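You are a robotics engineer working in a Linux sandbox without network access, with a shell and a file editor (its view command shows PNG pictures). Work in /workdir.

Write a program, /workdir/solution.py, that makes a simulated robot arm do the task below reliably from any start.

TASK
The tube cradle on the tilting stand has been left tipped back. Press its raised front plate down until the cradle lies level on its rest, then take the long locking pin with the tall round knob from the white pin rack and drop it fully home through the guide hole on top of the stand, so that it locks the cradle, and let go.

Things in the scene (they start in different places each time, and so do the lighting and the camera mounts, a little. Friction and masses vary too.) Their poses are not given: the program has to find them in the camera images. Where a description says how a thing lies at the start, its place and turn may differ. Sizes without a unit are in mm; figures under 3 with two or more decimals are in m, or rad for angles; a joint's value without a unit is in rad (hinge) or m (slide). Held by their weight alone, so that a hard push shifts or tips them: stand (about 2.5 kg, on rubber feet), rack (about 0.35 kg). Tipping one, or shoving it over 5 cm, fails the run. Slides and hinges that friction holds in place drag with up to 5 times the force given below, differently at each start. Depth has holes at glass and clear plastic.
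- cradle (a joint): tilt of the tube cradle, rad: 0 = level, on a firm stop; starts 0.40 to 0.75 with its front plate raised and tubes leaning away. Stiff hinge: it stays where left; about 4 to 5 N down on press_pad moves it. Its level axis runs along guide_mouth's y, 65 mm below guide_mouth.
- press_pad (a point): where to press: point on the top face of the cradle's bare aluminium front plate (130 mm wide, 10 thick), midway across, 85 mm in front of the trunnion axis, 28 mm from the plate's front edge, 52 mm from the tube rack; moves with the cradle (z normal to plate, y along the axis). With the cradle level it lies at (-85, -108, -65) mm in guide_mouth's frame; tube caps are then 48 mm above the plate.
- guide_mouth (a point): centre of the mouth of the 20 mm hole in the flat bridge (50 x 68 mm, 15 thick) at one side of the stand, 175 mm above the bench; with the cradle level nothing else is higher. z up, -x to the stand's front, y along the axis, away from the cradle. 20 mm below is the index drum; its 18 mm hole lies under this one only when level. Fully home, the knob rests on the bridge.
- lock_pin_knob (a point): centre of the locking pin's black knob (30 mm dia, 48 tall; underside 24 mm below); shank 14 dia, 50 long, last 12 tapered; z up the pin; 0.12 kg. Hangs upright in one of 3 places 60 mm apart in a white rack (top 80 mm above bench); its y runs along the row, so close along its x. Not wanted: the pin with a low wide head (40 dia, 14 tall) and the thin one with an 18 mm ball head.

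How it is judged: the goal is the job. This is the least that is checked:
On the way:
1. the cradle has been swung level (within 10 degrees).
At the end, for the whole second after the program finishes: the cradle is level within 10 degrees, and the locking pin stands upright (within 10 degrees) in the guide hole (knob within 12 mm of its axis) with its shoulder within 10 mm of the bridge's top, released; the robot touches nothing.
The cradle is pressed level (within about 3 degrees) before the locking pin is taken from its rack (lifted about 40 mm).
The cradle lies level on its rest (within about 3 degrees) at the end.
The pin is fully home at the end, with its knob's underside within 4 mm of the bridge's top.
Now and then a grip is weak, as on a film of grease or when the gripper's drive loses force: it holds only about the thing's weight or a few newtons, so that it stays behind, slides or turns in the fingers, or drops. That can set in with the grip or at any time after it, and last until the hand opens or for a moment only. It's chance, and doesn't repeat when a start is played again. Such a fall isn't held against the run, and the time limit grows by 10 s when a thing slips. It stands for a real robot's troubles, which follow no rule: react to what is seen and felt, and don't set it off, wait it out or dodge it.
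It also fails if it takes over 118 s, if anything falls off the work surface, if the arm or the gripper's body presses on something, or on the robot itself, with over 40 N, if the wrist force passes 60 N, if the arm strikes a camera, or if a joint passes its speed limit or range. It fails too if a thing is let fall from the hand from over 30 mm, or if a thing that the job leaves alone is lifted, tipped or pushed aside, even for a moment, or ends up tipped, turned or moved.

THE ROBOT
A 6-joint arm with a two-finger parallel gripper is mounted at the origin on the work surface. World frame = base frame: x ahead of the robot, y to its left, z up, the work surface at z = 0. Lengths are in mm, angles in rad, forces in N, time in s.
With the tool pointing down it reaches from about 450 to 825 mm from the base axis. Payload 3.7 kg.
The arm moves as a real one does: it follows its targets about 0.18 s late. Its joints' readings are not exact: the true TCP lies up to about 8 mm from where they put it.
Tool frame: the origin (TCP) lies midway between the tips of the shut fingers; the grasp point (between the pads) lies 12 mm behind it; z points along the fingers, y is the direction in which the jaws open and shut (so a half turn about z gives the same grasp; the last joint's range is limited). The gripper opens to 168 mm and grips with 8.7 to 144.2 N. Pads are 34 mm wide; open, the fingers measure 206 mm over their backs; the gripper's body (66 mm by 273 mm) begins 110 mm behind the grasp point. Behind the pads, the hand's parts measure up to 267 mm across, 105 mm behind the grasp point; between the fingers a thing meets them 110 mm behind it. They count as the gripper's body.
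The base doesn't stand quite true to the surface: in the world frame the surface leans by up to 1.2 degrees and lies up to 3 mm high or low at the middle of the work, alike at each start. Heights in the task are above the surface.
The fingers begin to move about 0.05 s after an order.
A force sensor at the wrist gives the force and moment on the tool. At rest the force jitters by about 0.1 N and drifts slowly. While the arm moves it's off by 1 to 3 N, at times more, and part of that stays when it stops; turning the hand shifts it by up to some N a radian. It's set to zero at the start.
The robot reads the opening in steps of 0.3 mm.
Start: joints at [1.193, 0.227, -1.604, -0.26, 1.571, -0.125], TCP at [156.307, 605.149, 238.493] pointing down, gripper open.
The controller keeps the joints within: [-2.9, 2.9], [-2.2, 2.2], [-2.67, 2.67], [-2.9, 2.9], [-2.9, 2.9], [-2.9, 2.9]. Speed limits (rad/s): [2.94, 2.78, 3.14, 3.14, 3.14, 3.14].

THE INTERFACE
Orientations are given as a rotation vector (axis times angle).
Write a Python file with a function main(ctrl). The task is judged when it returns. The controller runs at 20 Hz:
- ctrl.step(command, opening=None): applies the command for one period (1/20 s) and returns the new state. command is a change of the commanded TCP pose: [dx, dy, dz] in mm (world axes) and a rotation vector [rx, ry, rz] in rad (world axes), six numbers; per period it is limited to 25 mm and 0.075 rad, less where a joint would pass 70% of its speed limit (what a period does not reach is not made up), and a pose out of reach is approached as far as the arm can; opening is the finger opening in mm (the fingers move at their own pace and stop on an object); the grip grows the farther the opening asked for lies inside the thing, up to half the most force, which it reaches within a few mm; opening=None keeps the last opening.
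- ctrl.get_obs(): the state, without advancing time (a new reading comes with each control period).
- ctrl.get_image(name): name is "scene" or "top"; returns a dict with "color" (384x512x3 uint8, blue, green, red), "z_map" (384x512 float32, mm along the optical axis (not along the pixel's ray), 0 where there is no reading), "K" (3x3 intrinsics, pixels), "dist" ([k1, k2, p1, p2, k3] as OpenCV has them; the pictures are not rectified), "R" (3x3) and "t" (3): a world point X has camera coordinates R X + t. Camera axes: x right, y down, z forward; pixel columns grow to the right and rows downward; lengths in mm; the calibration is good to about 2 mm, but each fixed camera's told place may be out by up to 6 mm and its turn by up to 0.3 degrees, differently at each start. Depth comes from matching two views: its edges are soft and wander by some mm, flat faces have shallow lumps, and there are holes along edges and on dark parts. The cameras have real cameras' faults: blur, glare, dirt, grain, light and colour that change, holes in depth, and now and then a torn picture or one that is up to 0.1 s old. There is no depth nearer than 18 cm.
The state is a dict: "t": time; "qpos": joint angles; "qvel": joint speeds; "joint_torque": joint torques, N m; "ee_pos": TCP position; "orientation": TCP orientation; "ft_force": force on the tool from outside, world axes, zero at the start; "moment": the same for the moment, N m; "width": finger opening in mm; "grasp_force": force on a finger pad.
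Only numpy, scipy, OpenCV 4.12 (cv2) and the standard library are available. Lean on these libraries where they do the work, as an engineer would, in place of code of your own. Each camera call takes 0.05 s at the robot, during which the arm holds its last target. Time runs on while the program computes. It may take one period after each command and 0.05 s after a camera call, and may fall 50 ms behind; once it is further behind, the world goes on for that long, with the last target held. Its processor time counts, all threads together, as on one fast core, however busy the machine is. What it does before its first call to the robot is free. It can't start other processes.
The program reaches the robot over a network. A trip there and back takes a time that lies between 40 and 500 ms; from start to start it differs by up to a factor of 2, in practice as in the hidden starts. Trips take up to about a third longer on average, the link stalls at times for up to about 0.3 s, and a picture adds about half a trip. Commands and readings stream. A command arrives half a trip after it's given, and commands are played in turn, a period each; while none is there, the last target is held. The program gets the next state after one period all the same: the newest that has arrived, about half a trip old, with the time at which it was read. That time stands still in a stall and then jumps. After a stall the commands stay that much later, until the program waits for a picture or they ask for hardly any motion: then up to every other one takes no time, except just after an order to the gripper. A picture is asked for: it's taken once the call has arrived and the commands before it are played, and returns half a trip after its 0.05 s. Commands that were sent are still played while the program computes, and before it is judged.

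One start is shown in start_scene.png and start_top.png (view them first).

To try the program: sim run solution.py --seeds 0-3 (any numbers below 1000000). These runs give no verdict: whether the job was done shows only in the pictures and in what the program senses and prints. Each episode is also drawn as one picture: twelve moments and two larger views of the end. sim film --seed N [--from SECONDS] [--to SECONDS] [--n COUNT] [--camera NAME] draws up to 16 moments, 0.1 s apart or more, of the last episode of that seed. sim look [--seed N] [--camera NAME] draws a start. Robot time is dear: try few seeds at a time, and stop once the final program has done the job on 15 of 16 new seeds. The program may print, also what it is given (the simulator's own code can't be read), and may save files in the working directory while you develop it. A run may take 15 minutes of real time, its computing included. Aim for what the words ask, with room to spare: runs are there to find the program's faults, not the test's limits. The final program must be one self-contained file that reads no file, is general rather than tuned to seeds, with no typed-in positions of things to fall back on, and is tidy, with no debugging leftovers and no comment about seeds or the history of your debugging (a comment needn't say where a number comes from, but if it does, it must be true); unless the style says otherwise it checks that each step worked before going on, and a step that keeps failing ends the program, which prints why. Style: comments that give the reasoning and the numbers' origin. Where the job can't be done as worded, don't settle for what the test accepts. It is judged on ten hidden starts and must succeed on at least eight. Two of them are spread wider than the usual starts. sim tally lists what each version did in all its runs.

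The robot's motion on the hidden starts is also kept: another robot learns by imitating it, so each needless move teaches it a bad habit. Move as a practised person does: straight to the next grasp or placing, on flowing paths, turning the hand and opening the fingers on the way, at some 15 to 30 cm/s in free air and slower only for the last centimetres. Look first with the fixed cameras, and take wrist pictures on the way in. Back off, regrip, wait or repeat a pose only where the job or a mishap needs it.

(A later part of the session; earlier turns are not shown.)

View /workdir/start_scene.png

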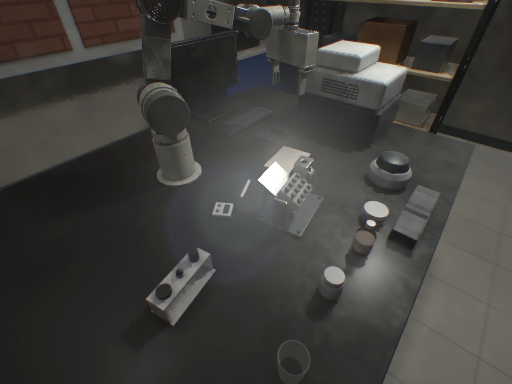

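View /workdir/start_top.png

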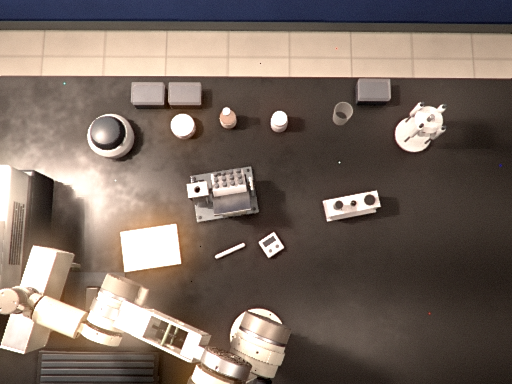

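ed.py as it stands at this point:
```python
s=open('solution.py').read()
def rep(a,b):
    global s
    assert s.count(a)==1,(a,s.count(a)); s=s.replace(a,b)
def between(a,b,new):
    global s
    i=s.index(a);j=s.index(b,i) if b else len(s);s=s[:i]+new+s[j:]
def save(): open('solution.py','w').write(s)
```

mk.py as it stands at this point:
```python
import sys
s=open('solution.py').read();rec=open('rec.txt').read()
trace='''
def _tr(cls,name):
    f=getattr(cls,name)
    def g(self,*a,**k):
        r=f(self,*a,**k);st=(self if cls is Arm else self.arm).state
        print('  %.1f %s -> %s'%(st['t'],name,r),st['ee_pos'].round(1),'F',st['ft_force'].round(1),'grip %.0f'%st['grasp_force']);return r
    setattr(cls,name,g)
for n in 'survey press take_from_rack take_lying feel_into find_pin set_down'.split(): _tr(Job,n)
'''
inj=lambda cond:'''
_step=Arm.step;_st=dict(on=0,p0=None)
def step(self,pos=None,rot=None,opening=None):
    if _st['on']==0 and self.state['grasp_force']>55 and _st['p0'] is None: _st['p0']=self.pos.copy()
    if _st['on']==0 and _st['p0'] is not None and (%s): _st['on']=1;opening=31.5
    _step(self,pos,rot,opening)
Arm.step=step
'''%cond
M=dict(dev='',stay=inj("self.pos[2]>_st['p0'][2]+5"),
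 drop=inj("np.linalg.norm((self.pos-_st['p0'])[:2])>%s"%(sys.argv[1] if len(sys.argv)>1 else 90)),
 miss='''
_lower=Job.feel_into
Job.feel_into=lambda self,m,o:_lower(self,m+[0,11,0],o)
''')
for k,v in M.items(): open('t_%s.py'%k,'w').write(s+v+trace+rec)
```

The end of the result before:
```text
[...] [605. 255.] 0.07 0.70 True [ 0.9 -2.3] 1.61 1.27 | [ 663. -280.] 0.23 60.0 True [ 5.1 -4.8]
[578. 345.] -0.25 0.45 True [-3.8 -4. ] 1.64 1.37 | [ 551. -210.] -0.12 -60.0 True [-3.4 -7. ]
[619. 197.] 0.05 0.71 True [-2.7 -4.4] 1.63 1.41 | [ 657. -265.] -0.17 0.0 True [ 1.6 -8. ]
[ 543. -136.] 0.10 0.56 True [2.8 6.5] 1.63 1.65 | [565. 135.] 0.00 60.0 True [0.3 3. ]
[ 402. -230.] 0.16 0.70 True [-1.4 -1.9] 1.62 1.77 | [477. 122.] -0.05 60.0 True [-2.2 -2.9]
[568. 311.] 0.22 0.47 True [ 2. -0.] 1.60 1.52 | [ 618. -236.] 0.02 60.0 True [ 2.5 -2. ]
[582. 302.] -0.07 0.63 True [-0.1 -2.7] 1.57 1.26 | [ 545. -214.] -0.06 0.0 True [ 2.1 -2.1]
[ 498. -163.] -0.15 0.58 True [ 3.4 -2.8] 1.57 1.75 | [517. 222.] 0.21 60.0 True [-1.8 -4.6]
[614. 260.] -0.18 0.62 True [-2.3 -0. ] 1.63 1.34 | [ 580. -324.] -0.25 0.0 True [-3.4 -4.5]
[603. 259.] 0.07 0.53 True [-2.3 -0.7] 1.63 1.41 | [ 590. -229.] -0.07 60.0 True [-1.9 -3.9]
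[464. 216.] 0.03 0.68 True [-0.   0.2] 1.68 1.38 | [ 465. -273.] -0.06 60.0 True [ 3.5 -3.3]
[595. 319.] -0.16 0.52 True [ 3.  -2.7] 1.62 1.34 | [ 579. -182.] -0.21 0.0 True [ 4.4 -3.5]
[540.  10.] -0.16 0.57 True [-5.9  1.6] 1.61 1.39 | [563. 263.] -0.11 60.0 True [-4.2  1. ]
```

```bash
cd /workdir; sim run solution.py --seeds 112-115; sim run solution.py --seeds 120-123
```

```text
seed 112: ran (23.97 s, 0.66 s of it while the program computed)
  peaks (forces smoothed over 0.04 s; joint_speed as a share of its limit): {'wrist_N': 26.98, 'joint_speed': 0.22}
  printed:
    done: the cradle is level and the pin is home
seed 113: ran (24.18 s, 0.86 s of it while the program computed)
  peaks (forces smoothed over 0.04 s; joint_speed as a share of its limit): {'wrist_N': 28.07, 'joint_speed': 0.24}
  printed:
    done: the cradle is level and the pin is home
seed 114: ran (23.37 s, 0.73 s of it while the program computed)
  peaks (forces smoothed over 0.04 s; joint_speed as a share of its limit): {'wrist_N': 20.06, 'joint_speed': 0.26}
  printed:
    done: the cradle is level and the pin is home
seed 115: ran (26.1 s, 0.84 s of it while the program computed)
  peaks (forces smoothed over 0.04 s; joint_speed as a share of its limit): {'wrist_N': 25.35, 'joint_speed': 0.3}
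  printed:
    done: the cradle is level and the pin is home
seed 112 drawn, picture: /workdir/pics/film_71_112.png
seed 113 drawn, picture: /workdir/pics/film_71_113.png
seed 114 drawn, picture: /workdir/pics/film_71_114.png
seed 115 drawn, picture: /workdir/pics/film_71_115.png
4 run
seed 120: ran (22.62 s, 0.66 s of it while the program computed)
  peaks (forces smoothed over 0.04 s; joint_speed as a share of its limit): {'wrist_N': 27.94, 'joint_speed': 0.25}
  printed:
    done: the cradle is level and the pin is home
seed 121: ran (28.33 s, 0.57 s of it while the program computed)
  peaks (forces smoothed over 0.04 s; joint_speed as a share of its limit): {'wrist_N': 35.92, 'joint_speed': 0.29}
  printed:
    the pin has slipped out of the fingers
    done: the cradle is level and the pin is home
seed 122: ran (24.92 s, 0.62 s of it while the program computed)
  peaks (forces smoothed over 0.04 s; joint_speed as a share of its limit): {'wrist_N': 25.97, 'joint_speed': 0.24}
  printed:
    done: the cradle is level and the pin is home
seed 123: ran (22.02 s, 0.65 s of it while the program computed)
  peaks (forces smoothed over 0.04 s; joint_speed as a share of its limit): {'wrist_N': 24.73, 'joint_speed': 0.24}
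  printed:
    done: the cradle is level and the pin is home
seed 120 drawn, picture: /workdir/pics/film_75_120.png
seed 121 drawn, picture: /workdir/pics/film_75_121.png
seed 122 drawn, picture: /workdir/pics/film_75_122.png
seed 123 drawn, picture: /workdir/pics/film_75_123.png
4 run
```

```bash
cd /workdir; cat > ends.py <<'E'
import sys,cv2,numpy as np
T=[]
for f in sys.argv[1:]:
    a=cv2.imread(f)[675:,600:];cv2.putText(a,f.split('_')[-1][:-4],(10,440),0,1,(0,255,255),2);T.append(cv2.resize(a[100:450,130:500],None,fx=1.3,fy=1.3,interpolation=cv2.INTER_CUBIC))
while len(T)%4:T.append(T[0]*0)
cv2.imwrite('a.png',np.vstack([np.hstack(T[i:i+4]) for i in range(0,len(T),4)]))
E
python3 ends.py pics/film_71_* pics/film_75_*; sim film --seed 121 --from 11 --to 21 --n 16
```

View /workdir/a.png

View /workdir/pics/film_75_121.png

```text
picture: /workdir/pics/part_2_121.png
```

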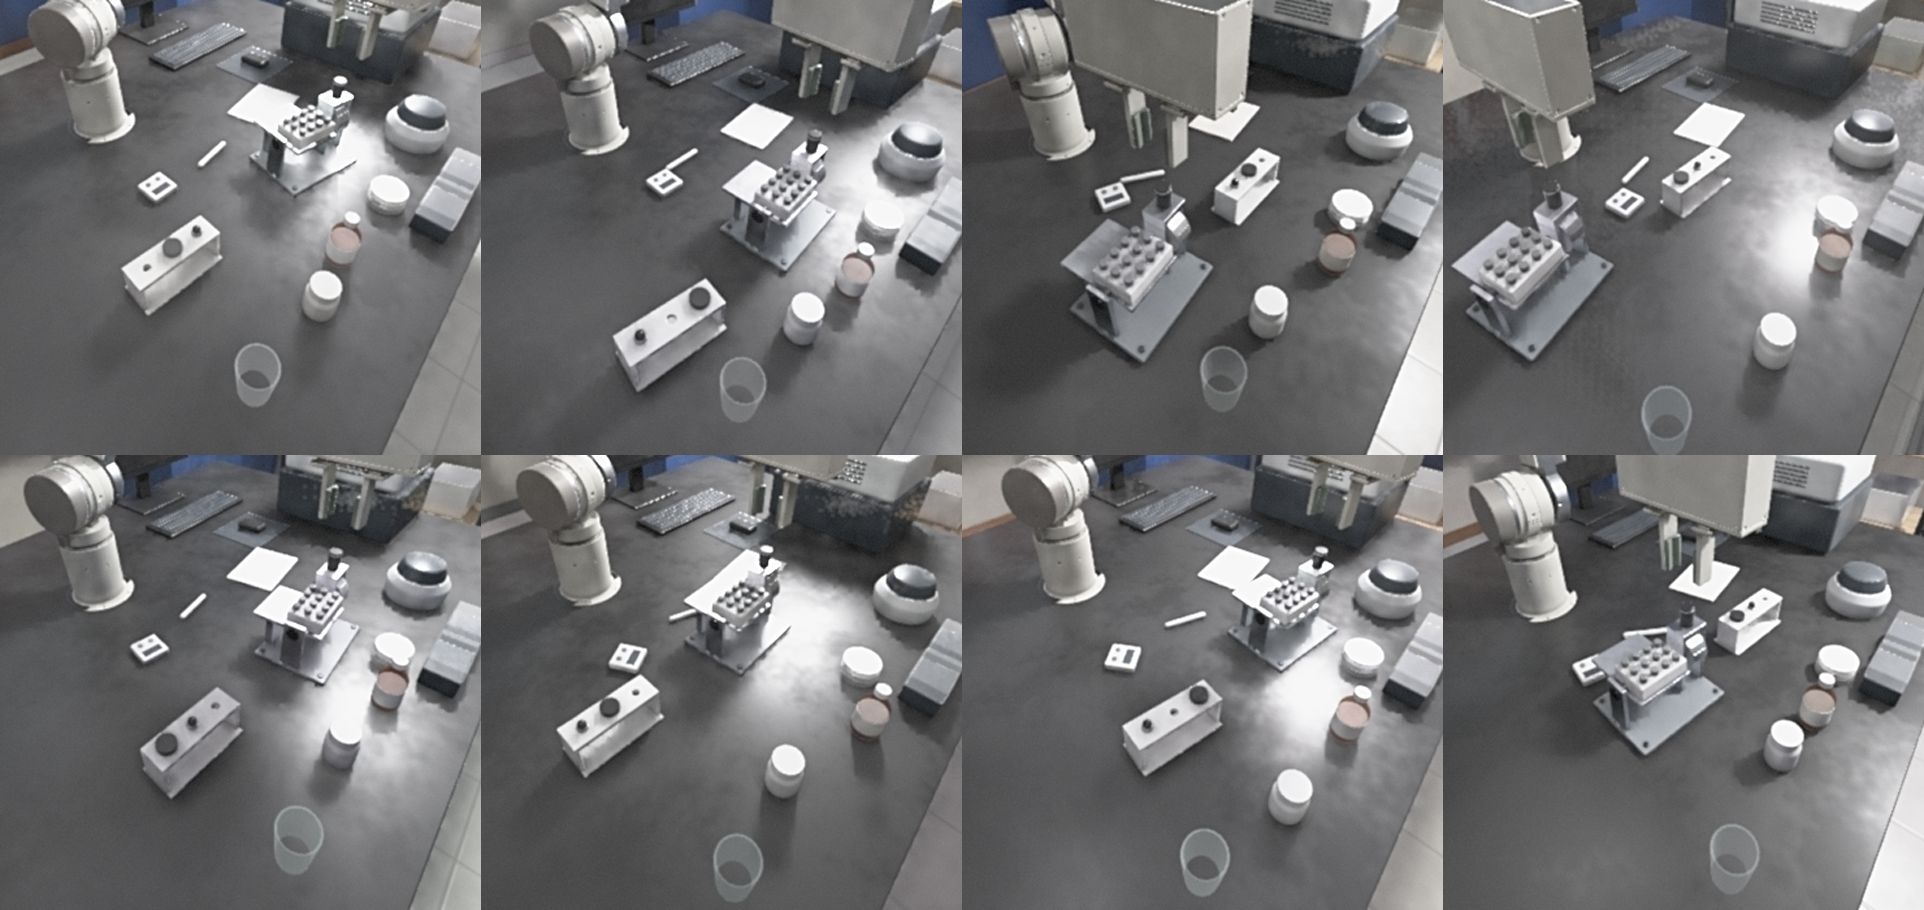

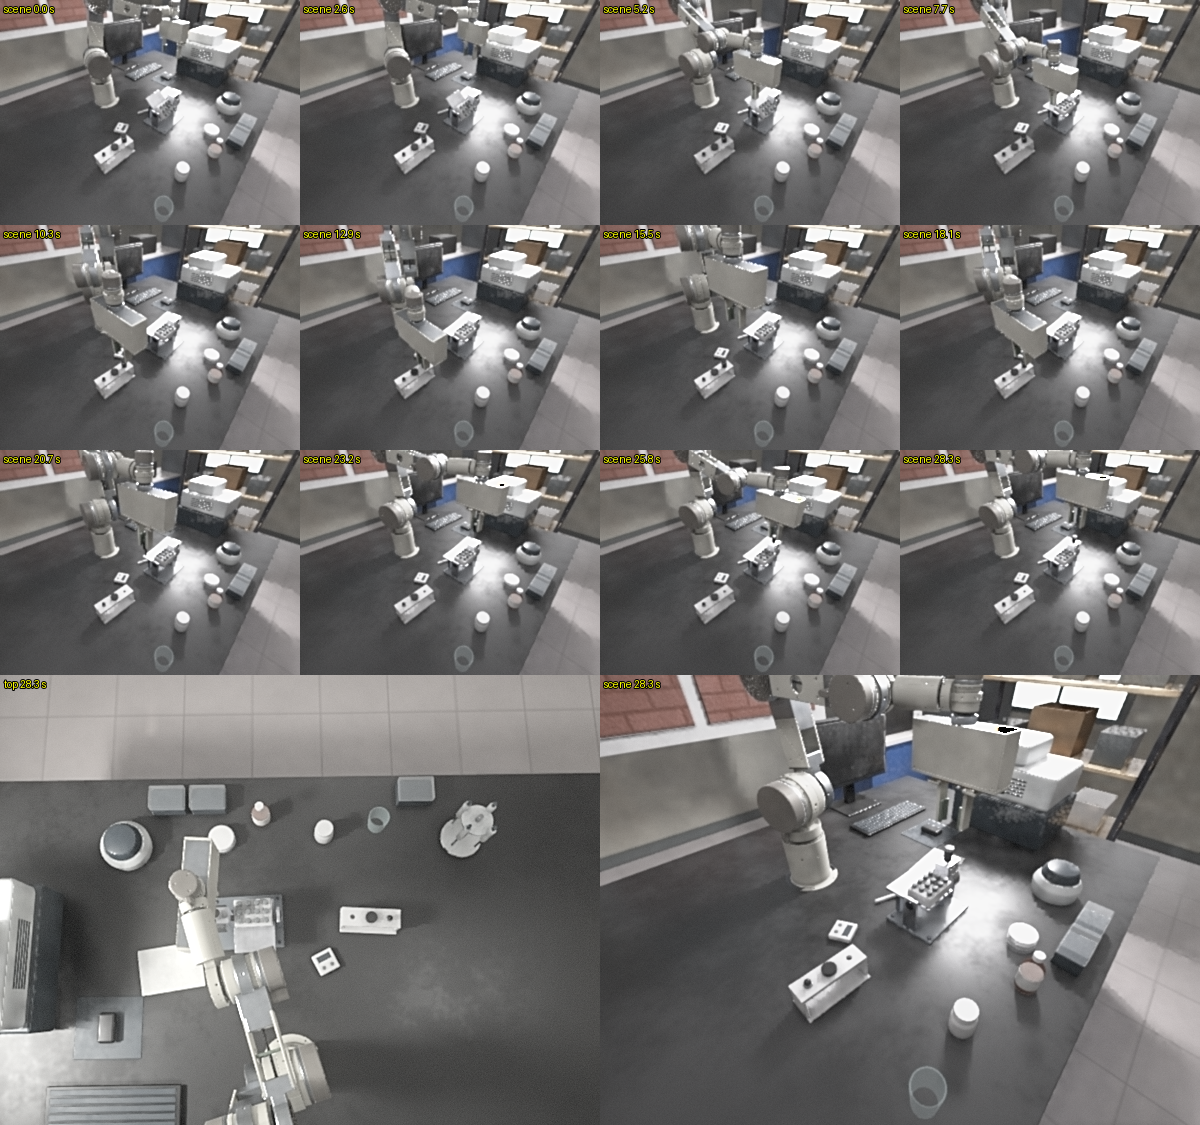

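```bash
cd /workdir; sed -n '1,/^# =* The job/p' solution.py; wc -l solution.py
```

```text
"""Press the tube cradle level, then lock it with the tall-knobbed pin.

Plan
  1. Look once with both fixed cameras. Depth finds the stand and the rack roughly; wire models
     fitted to the colour pictures' edges then place them to about a millimetre in each camera.
  2. Press the front plate down along its arc with the shut fingers until the stop is felt.
  3. Take the pin by its knob, carry it over, feel its tip into the hole and lower it into the drum.
  4. Let it drop the last 18 mm, withdraw and check in a picture that it is home.
If the pin slips, it is looked for and taken again, from the rack or lying on the bench.

The cameras' told poses and the arm's own reading can together be 20 mm out, while the hole leaves
the pin 3 mm of play. So the gripper's body serves as a calibration target: it is fitted in the same
cameras just before the grasp and just before the insertion, and what a camera misplaces the hand
by is taken off the things it sees.

Units: mm, rad, N, s. "Height" means above the bench; z is the robot's own coordinate.
"""
import itertools
from dataclasses import dataclass

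import cv2
import numpy as np
from scipy import ndimage, optimize
from scipy.spatial.transform import Rotation

# ---- Sizes: from the task's text unless marked "measured" (in rectified camera pictures) ----
# Stand frame: origin on the bench under the guide hole, axes as guide_mouth's.
MOUTH_H, AXIS_H = 175.0, 110.0
PAD_Y, PLATE_REACH, PLATE_HALF = -108.0, 113.0, 65.0
BASE_PLATE = (-90, 90, -198, 36, 14)        # x0, x1, y0, y1, height of its top; measured
# The level stand as blocks of that form, each overriding those before: its surroundings, base,
# front plate, uprights, drum, tubes, bridge. Partly measured.
STAND_BLOCKS = ((-120, 115, -225, 60, 0), BASE_PLATE, (-PLATE_REACH, 36, -173, -43, AXIS_H),
                (-27, 27, -195, 0, 135), (-46, 46, -24, 24, 155), (-36, 36, -173, -43, 158),
                (-26, 26, -35, 35, MOUTH_H))
# Rack frame: origin on the bench under the middle place, y along the row.
RACK_H, PLACES = 80.0, (-60.0, 0.0, 60.0)
RACK_TOP = (-30, 30, -96, 96, RACK_H)       # measured
KNOB_R, KNOB_H, SHANK_R, SHANK = 15.0, 48.0, 7.0, 50.0
HEADS = {"lock": (KNOB_R, 0, KNOB_H), "wide": (20, 0, 14), "ball": (8, 9, 12)}  # radius, from, to
# Tool frame. The body's 66 x 273 section is given; where it begins and ends is measured.
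BODY = ((-33, -136.5, -261), (33, 136.5, -131.5))
CAP_R, CAP_Z = 30.3, -375.0                 # the round cap on top of the wrist; measured
FINGER_T = 19.0                             # (206 - 168) / 2

# The arm's links, fitted to its reported joint angles and TCP poses.
SHOULDER_Z, SIDE_OFFSET, WRIST_LINK, TOOL_LENGTH = 309.6, 78.0, 230.2, 313.4
ELBOW_SPAN = (175.0, 640.0)     # shoulder to joint 4: 20 mm inside what the elbow's range allows
ROLL_LIMIT = 2.78               # joint 6 ends at 2.9

# ---- Motion and grip ----
DT = 0.05
SPEED, ACCEL = 280.0, 700.0
TURN_RATE = 0.7     # tilting the hand turns the elbow about twice as fast, so stay well under 3.14
LAG = 0.9           # from a command to the reading of its effect: 0.6 to 0.9 s were measured
UP = np.array([0.0, 0.0, 1.0])
GRIP_H = 14.0       # fingertips above the knob's underside: puts the grasp point mid-knob
OPEN, NEARLY_SHUT = 60.0, 44.0
# Openings asked for on the 30 mm knob. FIRM gives the full 72 N. LIGHT gives about 12 N (measured):
# ample for a 1.2 N pin, and it lets the pin give way a little when the hole guides it.
FIRM, LIGHT = 26.0, 29.4
SOUND_GRIP = 55.0   # a FIRM grip that reads less is a weak one
# The tip's depth in the hole at release: 12 mm into the drum, so it can only drop home. Driving
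# the knob onto the bridge instead would overload the wrist if the pin had slid in the fingers.
RELEASE_DEPTH = 32.0
LEAN = np.pi / 4    # hand's lean for a lying pin: half of the quarter turn that stands it upright


class Failure(Exception):
    """A step that cannot be completed; the message says why."""


def bench_z(x, y):
    """z of the bench as the arm reads it.

    The base's lean is the same at each start. This plane was calibrated by touch, on the level
    cradle at places all over the bench, and fits them within 0.4 mm. The cameras give the height
    to only 3 mm, too little to meet a firm stop gently over a slow link.
    """
    return -3.95 - 0.0172 * (x - 600.0) - 0.001 * y


def place(points, x, y, yaw):
    """World coordinates of points given in the frame of a thing standing on the bench."""
    c, s = np.cos(yaw), np.sin(yaw)
    p = np.asarray(points, float) @ [[c, s, 0], [-s, c, 0], [0, 0, 1]] + [x, y, 0.0]
    p[..., 2] += bench_z(p[..., 0], p[..., 1])
    return p


def unit(v):
    return v / np.linalg.norm(v)


def heading(yaw):
    return np.array([np.cos(yaw), np.sin(yaw), 0.0])


def azimuth(v):
    return np.arctan2(v[1], v[0])


# ======================================== Wire models ========================================
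# A model is an array of short straight pieces, shape (n, 2, 3).

def outline(corners, closed=True, piece=25.0):
    corners = np.asarray(corners, float)
    if closed:
        corners = np.vstack([corners, corners[0]])
    sides = np.diff(corners, axis=0)
    counts = np.maximum(1, np.rint(np.linalg.norm(sides, axis=1) / piece)).astype(int)
    steps = np.repeat(sides / counts[:, None], counts, axis=0)
    ends = corners[0] + np.cumsum(steps, axis=0)
    return np.stack([ends - steps, ends], axis=1)


def rectangle(x0, x1, y0, y1, z, piece=25.0):
    return outline([(x0, y0, z), (x1, y0, z), (x1, y1, z), (x0, y1, z)], piece=piece)


def arc_points(radius, angles, z):
    return np.c_[radius * np.cos(angles), radius * np.sin(angles), np.full(len(angles), z)]


def box_edges(eye, low, high):
    """The edges of a box that can be seen from eye (all in the box's frame)."""
    bounds = np.array([low, high], float)
    edges = []
    for (u, v), i, j in itertools.product(((0, 1), (1, 2), (2, 0)), (0, 1), (0, 1)):
        if (eye[u] > bounds[i, u]) == i or (eye[v] > bounds[j, v]) == j:
            ends = bounds.copy()
            ends[:, u], ends[:, v] = bounds[i, u], bounds[j, v]
            edges.append(outline(ends, closed=False))
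    return np.concatenate(edges)


def cylinder_edges(eye, foot, radius, start, end, axis=UP):
    """Silhouette of a cylinder: the near half of its farther end, the far half of its nearer."""
    to_eye = eye - foot
    if to_eye @ axis < 0:
        start, end = end, start
    near = unit(to_eye - axis * (to_eye @ axis))
    half = arc_points(radius, np.linspace(-np.pi / 2, np.pi / 2, 5), 0.0)[:, :2]
    half = half @ [near, np.cross(axis, near)]
    return outline(np.vstack([axis * start + half, axis * end - half]), piece=20.0) + foot


def lying_pin_edges(eye, centre, yaw):
    """The pin on its side, with its knob's centre given and its tip towards yaw."""
    axis, half = heading(yaw), KNOB_H / 2
    return np.concatenate([cylinder_edges(eye, centre, KNOB_R, -half, half, axis),
                           cylinder_edges(eye, centre, SHANK_R, half, half + SHANK - 8, axis)])


STAND_FIXED = np.concatenate([
    rectangle(-25, 25, -34, 34, MOUTH_H, piece=17.0),
    outline(arc_points(10.5, np.arange(8) * np.pi / 4, MOUTH_H)),   # octagon as large as the hole
    rectangle(*BASE_PLATE)])


def stand_edges(tilt):
    """Bridge, hole, base and the front plate's free part (from the tube rack outwards)."""
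    plate = [(-r * np.cos(tilt), PAD_Y + side * PLATE_HALF, AXIS_H + r * np.sin(tilt))
             for r, side in ((35, 1), (PLATE_REACH, 1), (PLATE_REACH, -1), (35, -1))]
    return np.concatenate([STAND_FIXED, outline(plate, closed=False)])


def rack_edges(eye, x, y, yaw, heads):
    feet = place([(0, s, RACK_H) for s in PLACES], x, y, yaw)
    return np.concatenate([place(rectangle(*RACK_TOP), x, y, yaw)] + [
        cylinder_edges(eye, foot, *HEADS[head]) for foot, head in zip(feet, heads)])


# ========================================== Seeing ==========================================

NO_SHIFT = np.zeros((1, 3))
SHARP = 1.15        # see View.sharpness; right fits measured 1.25 to 2


def shift_grid(reach, step, axes=np.eye(3)[:2]):
    ticks = np.arange(-reach, reach + step / 2, step)
    return np.array(list(itertools.product(ticks, ticks))) @ axes


def polish(score, start, step=1.5):
    """Climb to the nearest peak of score; the parameters must be scaled like millimetres."""
    start = np.asarray(start, float)
    simplex = np.vstack([start, start + step * np.eye(len(start))])
    return optimize.minimize(lambda p: -score(p), start, method="Nelder-Mead", options={
        "initial_simplex": simplex, "xatol": 0.2, "fatol": 2.0}).x


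class View:
    """One undistorted picture with its camera and the robot's state at the time."""

    def __init__(self, image, state):
        self.state = state
        self.K, self.R, self.t = (np.asarray(image[k], float) for k in "KRt")
        self.eye = -self.R.T @ self.t
        maps = cv2.initUndistortRectifyMap(self.K, np.asarray(image["dist"], float), None, self.K,
                                           image["z_map"].shape[::-1], cv2.CV_32FC1)
        self.depth = cv2.remap(image["z_map"], *maps, cv2.INTER_NEAREST)
        grey = cv2.cvtColor(image["color"], cv2.COLOR_BGR2GRAY).astype(np.float32)
        self.grey = cv2.GaussianBlur(cv2.remap(grey, *maps, cv2.INTER_CUBIC), (0, 0), 0.7)
        self.gradient = np.dstack([cv2.Sobel(self.grey, cv2.CV_32F, 1, 0, scale=1 / 8),
                                   cv2.Sobel(self.grey, cv2.CV_32F, 0, 1, scale=1 / 8)])

    def project(self, points):
        p = points @ (self.K @ self.R).T + self.K @ self.t
        return p[..., :2] / p[..., 2:]

    def read(self, picture, points, order=1):
        pixels = self.project(points)
        return ndimage.map_coordinates(picture, [pixels[..., 1], pixels[..., 0]], order=order)

    def across(self, point):
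        """Two unit vectors square to the line of sight, the first of them horizontal."""
        ray = unit(point - self.eye)
        level = unit(np.cross(ray, UP))
        return np.array([level, np.cross(ray, level)])

    def edge_score(self, edges, shifts=NO_SHIFT):
        """How well a wire model lies on the picture's edges, for each shift of the model.

        Each piece scores the root of the mean gradient across it, so that many faint edges
        outvote one glaring one and hidden pieces do no harm.
        """
        ends = self.project(edges[None] + shifts[:, None, None])
        along = ends[:, :, 1] - ends[:, :, 0]
        pixels = ends[:, :, :1] + along[:, :, None] * np.linspace(0.1, 0.9, 5)[:, None]
        lookup = pixels.reshape(len(shifts), -1, 2).astype(np.float32)
        g = cv2.remap(self.gradient, lookup, None, cv2.INTER_LINEAR).reshape(pixels.shape).mean(2)
        length = np.linalg.norm(along, axis=-1) + 1e-6
        contrast = (g[..., 0] * along[..., 1] - g[..., 1] * along[..., 0]) / length
        return (np.sqrt(abs(contrast) + 2.0) * np.minimum(length, 8.0)).sum(1)

    def best_shift(self, edges, shifts):
        scores = self.edge_score(edges, shifts)
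        return scores.max(), shifts[scores.argmax()]

    def sharpness(self, edges):
        """A model's score over that of the same model 10 mm off: about 1 if nothing is there."""
        ring = arc_points(10.0, np.arange(12) * np.pi / 6, 0.0)[:, :2]
        beside = self.edge_score(edges, ring @ self.across(edges.mean((0, 1))))
        return self.edge_score(edges)[0] / beside.mean()

    def shine(self, centre, yaw, shifts):
        """How much a lying pin's middle line outshines its flanks, for each shift of the pin."""
        axis = heading(yaw)
        flank = 9.0 * unit(np.cross(axis, centre - self.eye))
        # 14 points on the steel shank, and 5 on the duller knob.
        middle = centre + axis * np.r_[np.linspace(27, 68, 14), np.linspace(-15, 20, 5)][:, None]
        left, mid, right = (self.read(self.grey, shifts[:, None] + middle + side * flank).mean(1)
                            for side in (-1, 0, 1))
        return mid - (left + right) / 2

    def heights(self):
        """The depth readings as (x, y, height), taken from the bench as this camera sees it."""
        rows, cols = np.nonzero(self.depth > 0)
        rays = np.c_[cols, rows, np.ones(len(rows))] @ np.linalg.inv(self.K).T
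        p = (rays * self.depth[rows, cols, None] - self.t) @ self.R
        p[:, 2] -= bench_z(p[:, 0], p[:, 1])
        bare = (abs(p[:, 0] - 575) < 275) & (abs(p[:, 1]) < 450) & (abs(p[:, 2]) < 35)
        if bare.any():
            p[:, 2] -= np.median(p[bare, 2])
        return p

    def hand_error(self):
        """Where this camera sees the hand minus where the arm says it is; None if it is unclear."""
        R = Rotation.from_rotvec(self.state["orientation"]).as_matrix()
        tcp = self.state["ee_pos"]
        edges = box_edges(R.T @ (self.eye - tcp), *BODY) @ R.T + tcp
        if unit(self.eye - tcp)[2] > 0.8:
            # From overhead the wrist hides much of the body, but shows its own round cap. That is
            # counted three times, to weigh as much as the body's longer edges.
            cap = outline(arc_points(CAP_R, np.arange(16) * np.pi / 8, CAP_Z)) @ R.T + tcp
            edges = np.concatenate([edges, cap, cap, cap])
        axes, error = self.across(edges.mean((0, 1))), np.zeros(3)
        for reach, step in ((22.0, 2.0), (2.0, 0.4)):
            _, error = self.best_shift(edges, error + shift_grid(reach, step, axes))
        return error if self.sharpness(edges + error) > SHARP else None

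    def sees_knob(self, point):
        """Whether the knob fills a point on its axis, judged by the depth there.

        Its surface measured 5 to 30 mm nearer than such a point; the background 24 mm or more
        farther.
        """
        depths = self.read(self.depth, point + shift_grid(6.0, 2.0, self.across(point)), order=0)
        beyond = depths[depths > 0] - (self.R @ point + self.t)[2]
        return len(beyond) > 0 and -36.0 < np.median(beyond) < 9.0


CELL, MAP_ORIGIN, MAP_SHAPE = 10.0, np.array([250.0, -700.0]), (75, 141)    # spans the reach


def map_cells(points):
    """Height-map cells of points; those beyond the map fall on its border."""
    cells = np.rint((points[:, :2] - MAP_ORIGIN) / CELL).astype(int)
    return tuple(np.clip(cells, 0, np.array(MAP_SHAPE) - 1).T)


def height_map(views):
    """Heights from the first view, its holes (glare, dark parts) filled from the other."""
    heights = np.full(MAP_SHAPE, np.nan, np.float32)
    for view in views:
        points = view.heights()
        cells = np.ravel_multi_index(map_cells(points), MAP_SHAPE)
        total, count = (np.bincount(cells, weights, heights.size).reshape(MAP_SHAPE)
                        for weights in (points[:, 2], None))
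        fill = np.isnan(heights) & (count > 0)
        heights[fill] = total[fill] / count[fill]
    heights[[0, -1]] = heights[:, [0, -1]] = np.nan
    nearest = ndimage.distance_transform_edt(np.isnan(heights), return_distances=False,
< truncated lines 315-385 >
... else p[:2]]), p[4] / 100, oblique)
    return sighting if from_top else None, p[5:] / 100


def find_stand(views, heights):
    """The stand and the cradle's tilt, or None."""
    top, scene = views

    def score(view, x, y, yaw, shifts):
        return view.edge_score(place(STAND_FIXED, x, y, yaw), shifts)

    ((x, y), in_scene), yaw = align_both(views, score, *match_relief(heights, stand_relief, 25))
    # In the oblique view a change of tilt looks much like a shift, so search the two together.
    fits = []
    near = shift_grid(8.0, 2.0) + [in_scene[0] - x, in_scene[1] - y, 0.0]
    for tilt in np.arange(0.33, 0.85, 0.03):
        model = place(stand_edges(tilt), x, y, yaw)
        score, shift = scene.best_shift(model, near)
        fits.append((score + top.edge_score(model)[0], tilt, x + shift[0], y + shift[1]))
    _, tilt, *in_scene = max(fits)
    xy = [(x, y), in_scene]
    stand, (tilt,) = fit_both(
        views, lambda _, x, y, yaw, tilt: place(stand_edges(tilt), x, y, yaw), xy, yaw, tilt)
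    # The task gives 0.40 to 0.75 for the tilt; far from that, the fit has gone astray.
    return (stand, tilt) if stand and 0.3 < tilt < 0.88 else None


def find_rack(views, heights):
    """The rack and the locking pin's place along its row, or None."""
    def score(view, x, y, yaw, shifts):
        # The top's outline alone could settle on the foot plate's edge; the heads prevent that.
        feet = place([(0, s, RACK_H) for s in PLACES], x, y, yaw)
        return view.edge_score(place(rectangle(*RACK_TOP), x, y, yaw), shifts) + 1.5 * sum(
            np.max([view.edge_score(cylinder_edges(view.eye, foot, *head), shifts)
                    for head in HEADS.values()], axis=0) for foot in feet)

    xy, yaw = align_both(views, score, *match_relief(heights, rack_relief, 13))
    # The three heads differ in outline, so try them in all six orders.
    near = shift_grid(4.5, 1.5)
    ranked = sorted(((sum(view.best_shift(rack_edges(view.eye, *at, yaw, heads), near)[0]
                          for view, at in zip(views, xy)), heads)
                     for heads in itertools.permutations(HEADS)), reverse=True)
    best, heads = ranked[0]
    slot = heads.index("lock")
    rival = next(score for score, other in ranked if other[slot] != "lock")
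    rack, _ = fit_both(views, lambda view, *pose: rack_edges(view.eye, *pose, heads), xy, yaw)
    # The right place won by 5 % or more in trials; a near tie is no answer.
    return (rack, PLACES[slot]) if rack and best > 1.02 * rival else None


def find_lying_pin(views, before, errors, near, ruled_out):
    """The fallen pin (origin: its knob's centre; yaw: towards its tip) near a spot, or None.

    A black knob on a dark bench is faint among the other things' edges, so only edges count that
    were not there in the views from before. ruled_out(points) tells where it can't be lying.
    """
    origin = place((0, 0, KNOB_R), *near[:2], 0.0)
    shifts = shift_grid(280.0, 5.0)
    shifts = shifts[~ruled_out(origin + shifts)]
    cameras = list(zip(views, before, errors))
    # To save time, try only the 600 spots round which the pictures have gained most contrast.
    gain = 0.0
    for now, then, error in cameras:
        change = np.linalg.norm(now.gradient, axis=2) - np.linalg.norm(then.gradient, axis=2)
        gain += now.read(cv2.GaussianBlur(change, (0, 0), 5.0), origin + shifts + error)
    shifts = shifts[np.argsort(gain)[-600:]]
    yaws = np.radians(np.arange(0, 360, 15))
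    scores = np.zeros((len(yaws), len(shifts)))
    for (i, yaw), (now, then, error) in itertools.product(enumerate(yaws), cameras):
        edges = lying_pin_edges(now.eye, origin + error, yaw)
        scores[i] += now.edge_score(edges, shifts) - then.edge_score(edges, shifts)
    i, j = np.unravel_index(scores.argmax(), scores.shape)
    centre = place((0, 0, KNOB_R), *(origin + shifts[j])[:2], 0.0)

    # Highlights bias the outline of a shiny cylinder by several mm, but the gleam along it runs
    # true to its axis: that gives the direction and the sideways place.
    fits = []
    for yaw in yaws[i] + np.radians(np.arange(-18, 19, 2)):
        sideways = heading(yaw + np.pi / 2) * np.arange(-12.0, 12.5)[:, None]
        shines = [now.shine(centre + error, yaw, sideways) for now, _, error in cameras]
        fits.append((sum(s.max() for s in shines), yaw, [sideways[s.argmax()] for s in shines]))
    shine, yaw, nudges = max(fits, key=lambda fit: fit[0])
    seen = [centre + error + nudge for error, nudge in zip(errors, nudges)]
    shine_before = sum(then.shine(p, yaw, NO_SHIFT)[0] for then, p in zip(before, seen))
    if shine - shine_before < 40.0:             # grey levels; fallen pins measured 75 and more
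        return None
    # Slide each point along its line of sight to the height of the pin's axis.
    xy = [(p + (p - view.eye) * (centre[2] - p[2]) / (p - view.eye)[2])[:2]
          for view, p in zip(views, seen)]
    return Sighting(np.array(xy), yaw)


class Eyes:
    """The two fixed cameras (0 top, 1 scene), kept calibrated against the hand."""

    def __init__(self, arm):
        self.arm = arm
        self.views = [None, None]
        self.errors = [np.zeros(3), np.zeros(3)]

    def take(self, name):
        image = self.arm.ctrl.get_image(name)
        self.arm.state = self.arm.ctrl.get_obs()
        return View(image, self.arm.state)

    def look(self, calibrate=True):
        """Take both pictures. A camera that can't make out the hand keeps its last calibration."""
        # The top picture matters most and comes second, when the arm has fully settled.
        scene = self.take("scene")
        self.views = [self.take("top"), scene]
        self.arm.resync()
        for i, view in enumerate(self.views):
            error = view.hand_error() if calibrate else None
            if error is not None:
                self.errors[i] = error
        return self.views

    def locate(self, sighting, local):
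        """Where the arm must go to reach a point of a sighted thing.

        The height is known, so each calibrated line of sight gives x and y. The oblique camera's
        up-and-down bearing counts least: any height error in it is magnified along the bench.
        """
        rows, values = [], []
        points = sighting.points(local)
        weights = ((1.0, 1.0), (0.6, 0.2) if sighting.oblique else (0.0, 0.0))
        for view, error, point, weight in zip(self.views, self.errors, points, weights):
            axes = view.across(point) * np.array(weight)[:, None]
            rows.append(axes[:, :2])
            values.append(axes @ (point - error - UP * points[0][2]))
        xy = np.linalg.lstsq(np.vstack(rows), np.concatenate(values), rcond=None)[0]
        return np.r_[xy, bench_z(*xy) + local[2]]

    def aim(self, sighting, local):
        """Calibrate on the hand, which is close to a point, and then locate that point.

        The calibrated cameras agree within about 6 mm; if not, a picture was probably torn.
        """
        top, scene = sighting.points(local)
        for _ in range(3):
            sideways = self.look()[1].across(scene)[0]
            gap = sideways @ (scene - self.errors[1] - top + self.errors[0])
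            if abs(gap) < 9.0 or not sighting.oblique:
                break
        return self.locate(sighting, local)


# ========================================== Moving ==========================================

def line(*points):
    return np.array(points, float)


def arch(start, end, top, rise=0.0, drop=0.0):
    """Path that goes straight up by rise, curves over at z = top and ends with a straight drop."""
    a, b = start + UP * rise, end + UP * drop
    top = max(top, a[2], b[2])
    over_a, over_b = np.r_[a[:2], top], np.r_[b[:2], top]
    middle = (over_a + over_b) / 2
    t = np.linspace(0, 1, 200)[:, None]
    curve = np.vstack([(1 - t) ** 2 * p + 2 * t * (1 - t) * q + t ** 2 * r
                       for p, q, r in ((a, over_a, middle), (middle, over_b, b))])
    # A long sweep bows outwards, rather than cut in nearer the base than the arm can point down.
    inner = min(450.0, np.linalg.norm(a[:2]), np.linalg.norm(b[:2]))
    bow = heading(azimuth(middle)) * max(0.0, inner - np.linalg.norm(middle[:2]))
    share = np.linalg.norm((curve - a)[:, :2], axis=1) / max(np.linalg.norm((b - a)[:2]), 1e-6)
    return np.vstack([start, curve + bow * np.sin(np.pi * share)[:, None], end])


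def posture(pos, rot):
    """(distance from shoulder to joint 4, angle of joint 6) that a tool pose needs."""
    x_axis, _, z_axis = rot.as_matrix().T
    wrist = pos - TOOL_LENGTH * z_axis
    outward = heading(azimuth(wrist) - np.arcsin(SIDE_OFFSET / np.linalg.norm(wrist[:2])))
    link = unit(UP * (z_axis @ outward) - outward * z_axis[2])
    elbow = wrist - WRIST_LINK * link - UP * SHOULDER_Z
    return (np.hypot(elbow @ outward, elbow[2]),
            np.arctan2(x_axis @ np.cross(z_axis, link), x_axis @ link))


def reachable(pos, rot):
    span, roll = posture(pos, rot)
    return ELBOW_SPAN[0] < span < ELBOW_SPAN[1] and abs(roll) < ROLL_LIMIT


def within_roll(pos, rot):
    """rot, turned about the fingers just as far as joint 6 demands."""
    roll = posture(pos, rot)[1]
    return rot * Rotation.from_euler("z", np.clip(roll, -ROLL_LIMIT, ROLL_LIMIT) - roll)


def both_ways(jaw_yaw, lean=0.0):
    """The two orientations with level jaws along jaw_yaw, pointing down but for a lean.

    A positive lean points the fingers towards jaw_yaw + pi/2.
    """
    tilt = Rotation.from_rotvec(heading(jaw_yaw) * lean)
    return [tilt * Rotation.from_euler("xz", [np.pi, jaw_yaw + turn])
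            for turn in (np.pi / 2, -np.pi / 2)]


class Arm:
    """Streams smooth motion, keeping track of the pose commanded so far."""

    def __init__(self, ctrl):
        self.ctrl = ctrl
        self.state = ctrl.get_obs()
        self.pos = np.array(self.state["ee_pos"], float)
        self.rot = Rotation.from_rotvec(self.state["orientation"])
        self.sent = []              # every position commanded
        self.last_held = -np.inf    # time of the last reading with the knob between the pads

    @property
    def push(self):
        """Upward force on the tool."""
        return self.state["ft_force"][2]

    @property
    def holding(self):
        """A grip can fail for a moment and catch again; in 0.2 s a loose pin is long gone."""
        return self.state["t"] - self.last_held < 0.2

    def step(self, pos=None, rot=None, opening=None):
        pos = self.pos if pos is None else np.array(pos)
        rot = self.rot if rot is None else rot
        command = np.r_[pos - self.pos, (rot * self.rot.inv()).as_rotvec()]
        self.state = self.ctrl.step(command, opening)
        self.pos, self.rot = pos, rot
        self.sent.append(pos)
        if self.state["grasp_force"] > 0.3 and abs(self.state["width"] - 2 * KNOB_R) < 3.0:
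            self.last_held = self.state["t"]

    def wait(self, seconds, opening=None, until=lambda: False):
        """Hold still for the given time, or less if until() comes true; returns whether it did."""
        for _ in range(round(seconds / DT)):
            self.step(opening=opening)
            if until():
                return True
        return False

    def resync(self):
        """At rest: adopt the arm's own pose if the controller has cut a command short."""
        rot = Rotation.from_rotvec(self.state["orientation"])
        if (np.linalg.norm(self.state["ee_pos"] - self.pos) > 3.0
                or (rot * self.rot.inv()).magnitude() > 0.02):
            self.pos, self.rot = np.array(self.state["ee_pos"], float), rot

    def nearest(self, rots):
        return min(rots, key=lambda rot: (rot * self.rot.inv()).magnitude())

    def turn_to(self, pos, rot):
        """Rotation vector to rot at pos; the long way round if the short one crosses a limit."""
        short = (rot * self.rot.inv()).as_rotvec()
        rolls = posture(self.pos, self.rot)[1], posture(pos, rot)[1]
        halfway = posture((self.pos + pos) / 2, Rotation.from_rotvec(short / 2) * self.rot)[1]
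        if abs(halfway - np.mean(rolls)) < np.pi / 2:
            return short
        return short - 2 * np.pi * unit(short)

    def follow(self, path, rot=None, turn=(0.0, 1.0), limit=None, opening=None, stop=None,
               start_speed=0.0, end_speed=0.0):
        """Run along a path as fast as SPEED, ACCEL, TURN_RATE and limit(z) allow.

        The hand turns to rot between the two shares of the way given by turn, and opening(point)
        orders the fingers. Returns True if stop() ended the move early.
        """
        knots = np.r_[0, np.cumsum(np.linalg.norm(np.diff(path, axis=0), axis=1))]
        total = max(knots[-1], 1e-3)
        s, ds = np.linspace(0, total, int(2 * total) + 20, retstep=True)
        points = np.column_stack([np.interp(s, knots, axis) for axis in path.T])
        rot0, rotvec = self.rot, np.zeros(3) if rot is None else self.turn_to(path[-1], rot)
        u = np.clip((s / total - turn[0]) / (turn[1] - turn[0]), 0, 1)
        turned = u * u * (3 - 2 * u)

        tangent = ndimage.gaussian_filter1d(np.gradient(points, ds, axis=0), 6, 0, mode="nearest")
        bend = np.linalg.norm(np.gradient(tangent, ds, axis=0), axis=1) + 1e-9
        spin = np.gradient(turned, ds) * np.linalg.norm(rotvec) + 1e-9
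        v = np.minimum(SPEED, np.minimum(np.sqrt(ACCEL / bend), TURN_RATE / spin))
        if limit:
            v = np.minimum(v, limit(points[:, 2]))
        v[0], v[-1] = min(v[0], start_speed), min(v[-1], end_speed)
        ramp = 2 * ACCEL * s                    # v^2 may change by no more than this on the way
        v2 = np.minimum.accumulate(v ** 2 - ramp) + ramp
        v = np.sqrt(np.maximum(np.minimum.accumulate((v2 + ramp)[::-1])[::-1] - ramp, 0))
        times = np.r_[0, np.cumsum(2 * ds / (v[1:] + v[:-1]))]

        for t in np.linspace(0, times[-1], max(1, round(times[-1] / DT)) + 1)[1:]:
            point = np.array([np.interp(t, times, axis) for axis in points.T])
            self.step(point, Rotation.from_rotvec(rotvec * np.interp(t, times, turned)) * rot0,
                      opening(point) if opening else None)
            if stop and stop():
                return True
        return False

    def grip(self):
        """Close on the knob. A grip that reads weak is opened and made again."""
        for retry in (True, True, False):
            self.wait(0.1)                      # lets the lagging arm arrive
            if self.wait(LAG + 0.6, FIRM, lambda: self.state["grasp_force"] > SOUND_GRIP):
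                break
            if not (retry and self.holding):
                break
            print("the grip is weak: gripping again")
            self.wait(0.2, NEARLY_SHUT)
        return self.holding


# ========================================== The job ==========================================
1019 solution.py
```

```bash
cd /workdir; python3 - <<'E'
from ed import *
rep('''        score, shift = scene.best_shift(model, near)
        fits.append((score + top''','''        oblique, shift = scene.best_shift(model, near)
        fits.append((oblique + top''')
rep("then place them to about a millimetre in each camera.","then place them within a few mm in each camera.")
rep("# tilting the hand turns the elbow about twice as fast, so stay well under 3.14","# tilting the hand can turn the elbow 2 to 3 times as fast; its limit is 3.14")
rep("right fits measured 1.25 to 2","right fits measured about 1.25 to 2")
rep("OPEN, NEARLY_SHUT = 60.0, 44.0\n","OPEN, NEARLY_SHUT = 60.0, 44.0      # 15 and 7 mm clear on each side of the knob\n")
rep("SPEED, ACCEL = 280.0, 700.0\n","SPEED, ACCEL = 280.0, 700.0         # a brisk hand's pace, reached in 0.4 s\n")
save()
E
awk 'length>100' solution.py; python3 mk.py 70; sim run t_drop.py --seeds 30-32 | cut -c1-150
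```

```text
seed 30: ran (51.45 s, 2.01 s of it while the program computed)
  peaks (forces smoothed over 0.04 s; joint_speed as a share of its limit): {'wrist_N': 28.51, 'joint_speed': 0.28}
  printed:
      1.1 survey -> None [156.2 605.  238. ] F [-0.1  0.   0.1] grip 0
      7.8 press -> None [496.  138.5 108. ] F [-13.   -1.7  14.5] grip 7
      13.1 take_from_rack -> True [ 615.2 -245.6   90.8] F [-0.3  0.5 -0.9] grip 72
    the pin has slipped out of the fingers
      22.7 find_pin -> Sighting(xy=array([[ 6.11402856e+02, -5.59943884e-01],
           [ 6.15562185e+02,  1.25736854e+01]]), yaw=np.float64(1.53588974175501), oblique=True) [288.5 480.2 281.9] F [-0.   0.1 -0.1] grip 0
      27.9 set_down -> None [614.5  -1.3   9.4] F [-0.5 -0.4  0.2] grip 0
      38.1 set_down -> None [ 514.9 -125.8   13.8] F [ 0.1  0.1 -1. ] grip 72
      40.6 take_lying -> True [ 514.8 -125.2   14.1] F [ 0.3 -0.3 -1.2] grip 72
      47.6 feel_into -> True [567.4 246.6 243.5] F [ 0.6  0.2 -1.2] grip 7
      49.9 find_pin -> home [567.2 246.7 296.2] F [ 0.4 -0.1 -0.4] grip 0
    done: the cradle is level and the pin is home
    data/run_221252_17629.pkl
seed 31: ran (52.08 s, 1.82 s of it while the program computed)
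  peaks (forces smoothed over 0.04 s; joint_speed as a share of its limit): {'wrist_N': 17.57, 'joint_speed': 0.31}
  printed:
      0.8 survey -> None [156.2 605.  238. ] F [-0.1 -0.  -0. ] grip 0
      11.0 press -> None [ 527.2 -359.8  107.4] F [-9.2  3.7  9.9] grip 5
      15.7 take_from_rack -> True [612.2   0.8  90.6] F [-0.6 -0.1 -1. ] grip 72
    the pin has slipped out of the fingers
      23.8 find_pin -> Sighting(xy=array([[ 739.79018701, -154.32003272],
           [ 724.16198857, -150.78815966]]), yaw=np.float64(2.007128639793479), oblique=True) [408.2 383.7 281.6] F [-0.5 -0.3 -0.1] grip 0
      29.0 set_down -> None [ 728.9 -160.4   11.6] F [-0.4 -0.5 -0. ] grip 0
      39.3 set_down -> None [514.5 128.   16.9] F [-0.6 -0.9 -1. ] grip 71
      42.1 take_lying -> True [514.5 126.8  14. ] F [-0.4 -0.4 -0.5] grip 69
      48.6 feel_into -> True [ 603.3 -251.8  243.1] F [-0.6 -0.6 -1.1] grip 7
      50.6 find_pin -> home [ 603.5 -252.   295.4] F [-0.7 -0.7 -0.2] grip 0
    done: the cradle is level and the pin is home
    data/run_221258_17628.pkl
seed 32: ran (23.43 s, 1.2 s of it while the program computed)
  peaks (forces smoothed over 0.04 s; joint_speed as a share of its limit): {'wrist_N': 32.93, 'joint_speed': 0.26}
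  printed:
      0.9 survey -> None [156.2 605.  238. ] F [-0.2 -0.   0.1] grip 0
      7.8 press -> None [459.1 -48.4 109. ] F [-15.2   0.4  18.2] grip 9
      12.8 take_from_rack -> True [495.1 330.7  92.5] F [ 0.1  0.  -0.3] grip 68
    the pin has slipped out of the fingers
      21.4 find_pin -> Sighting(xy=array([[419.75105703,  19.03304997],
           [426.49694391,   9.82805296]]), yaw=np.float64(1.3962634015954636), oblique=True) [122.7 546.6 282.4] F [-0.1 -0.   0. ] grip 0
    gave up: the fallen pin lies where the hand has no room to take it
    data/run_221214_17632.pkl
seed 30 drawn, picture: /workdir/pics/film_78_30.png
seed 31 drawn, picture: /workdir/pics/film_78_31.png
seed 32 drawn, picture: /workdir/pics/film_78_32.png
3 run
```

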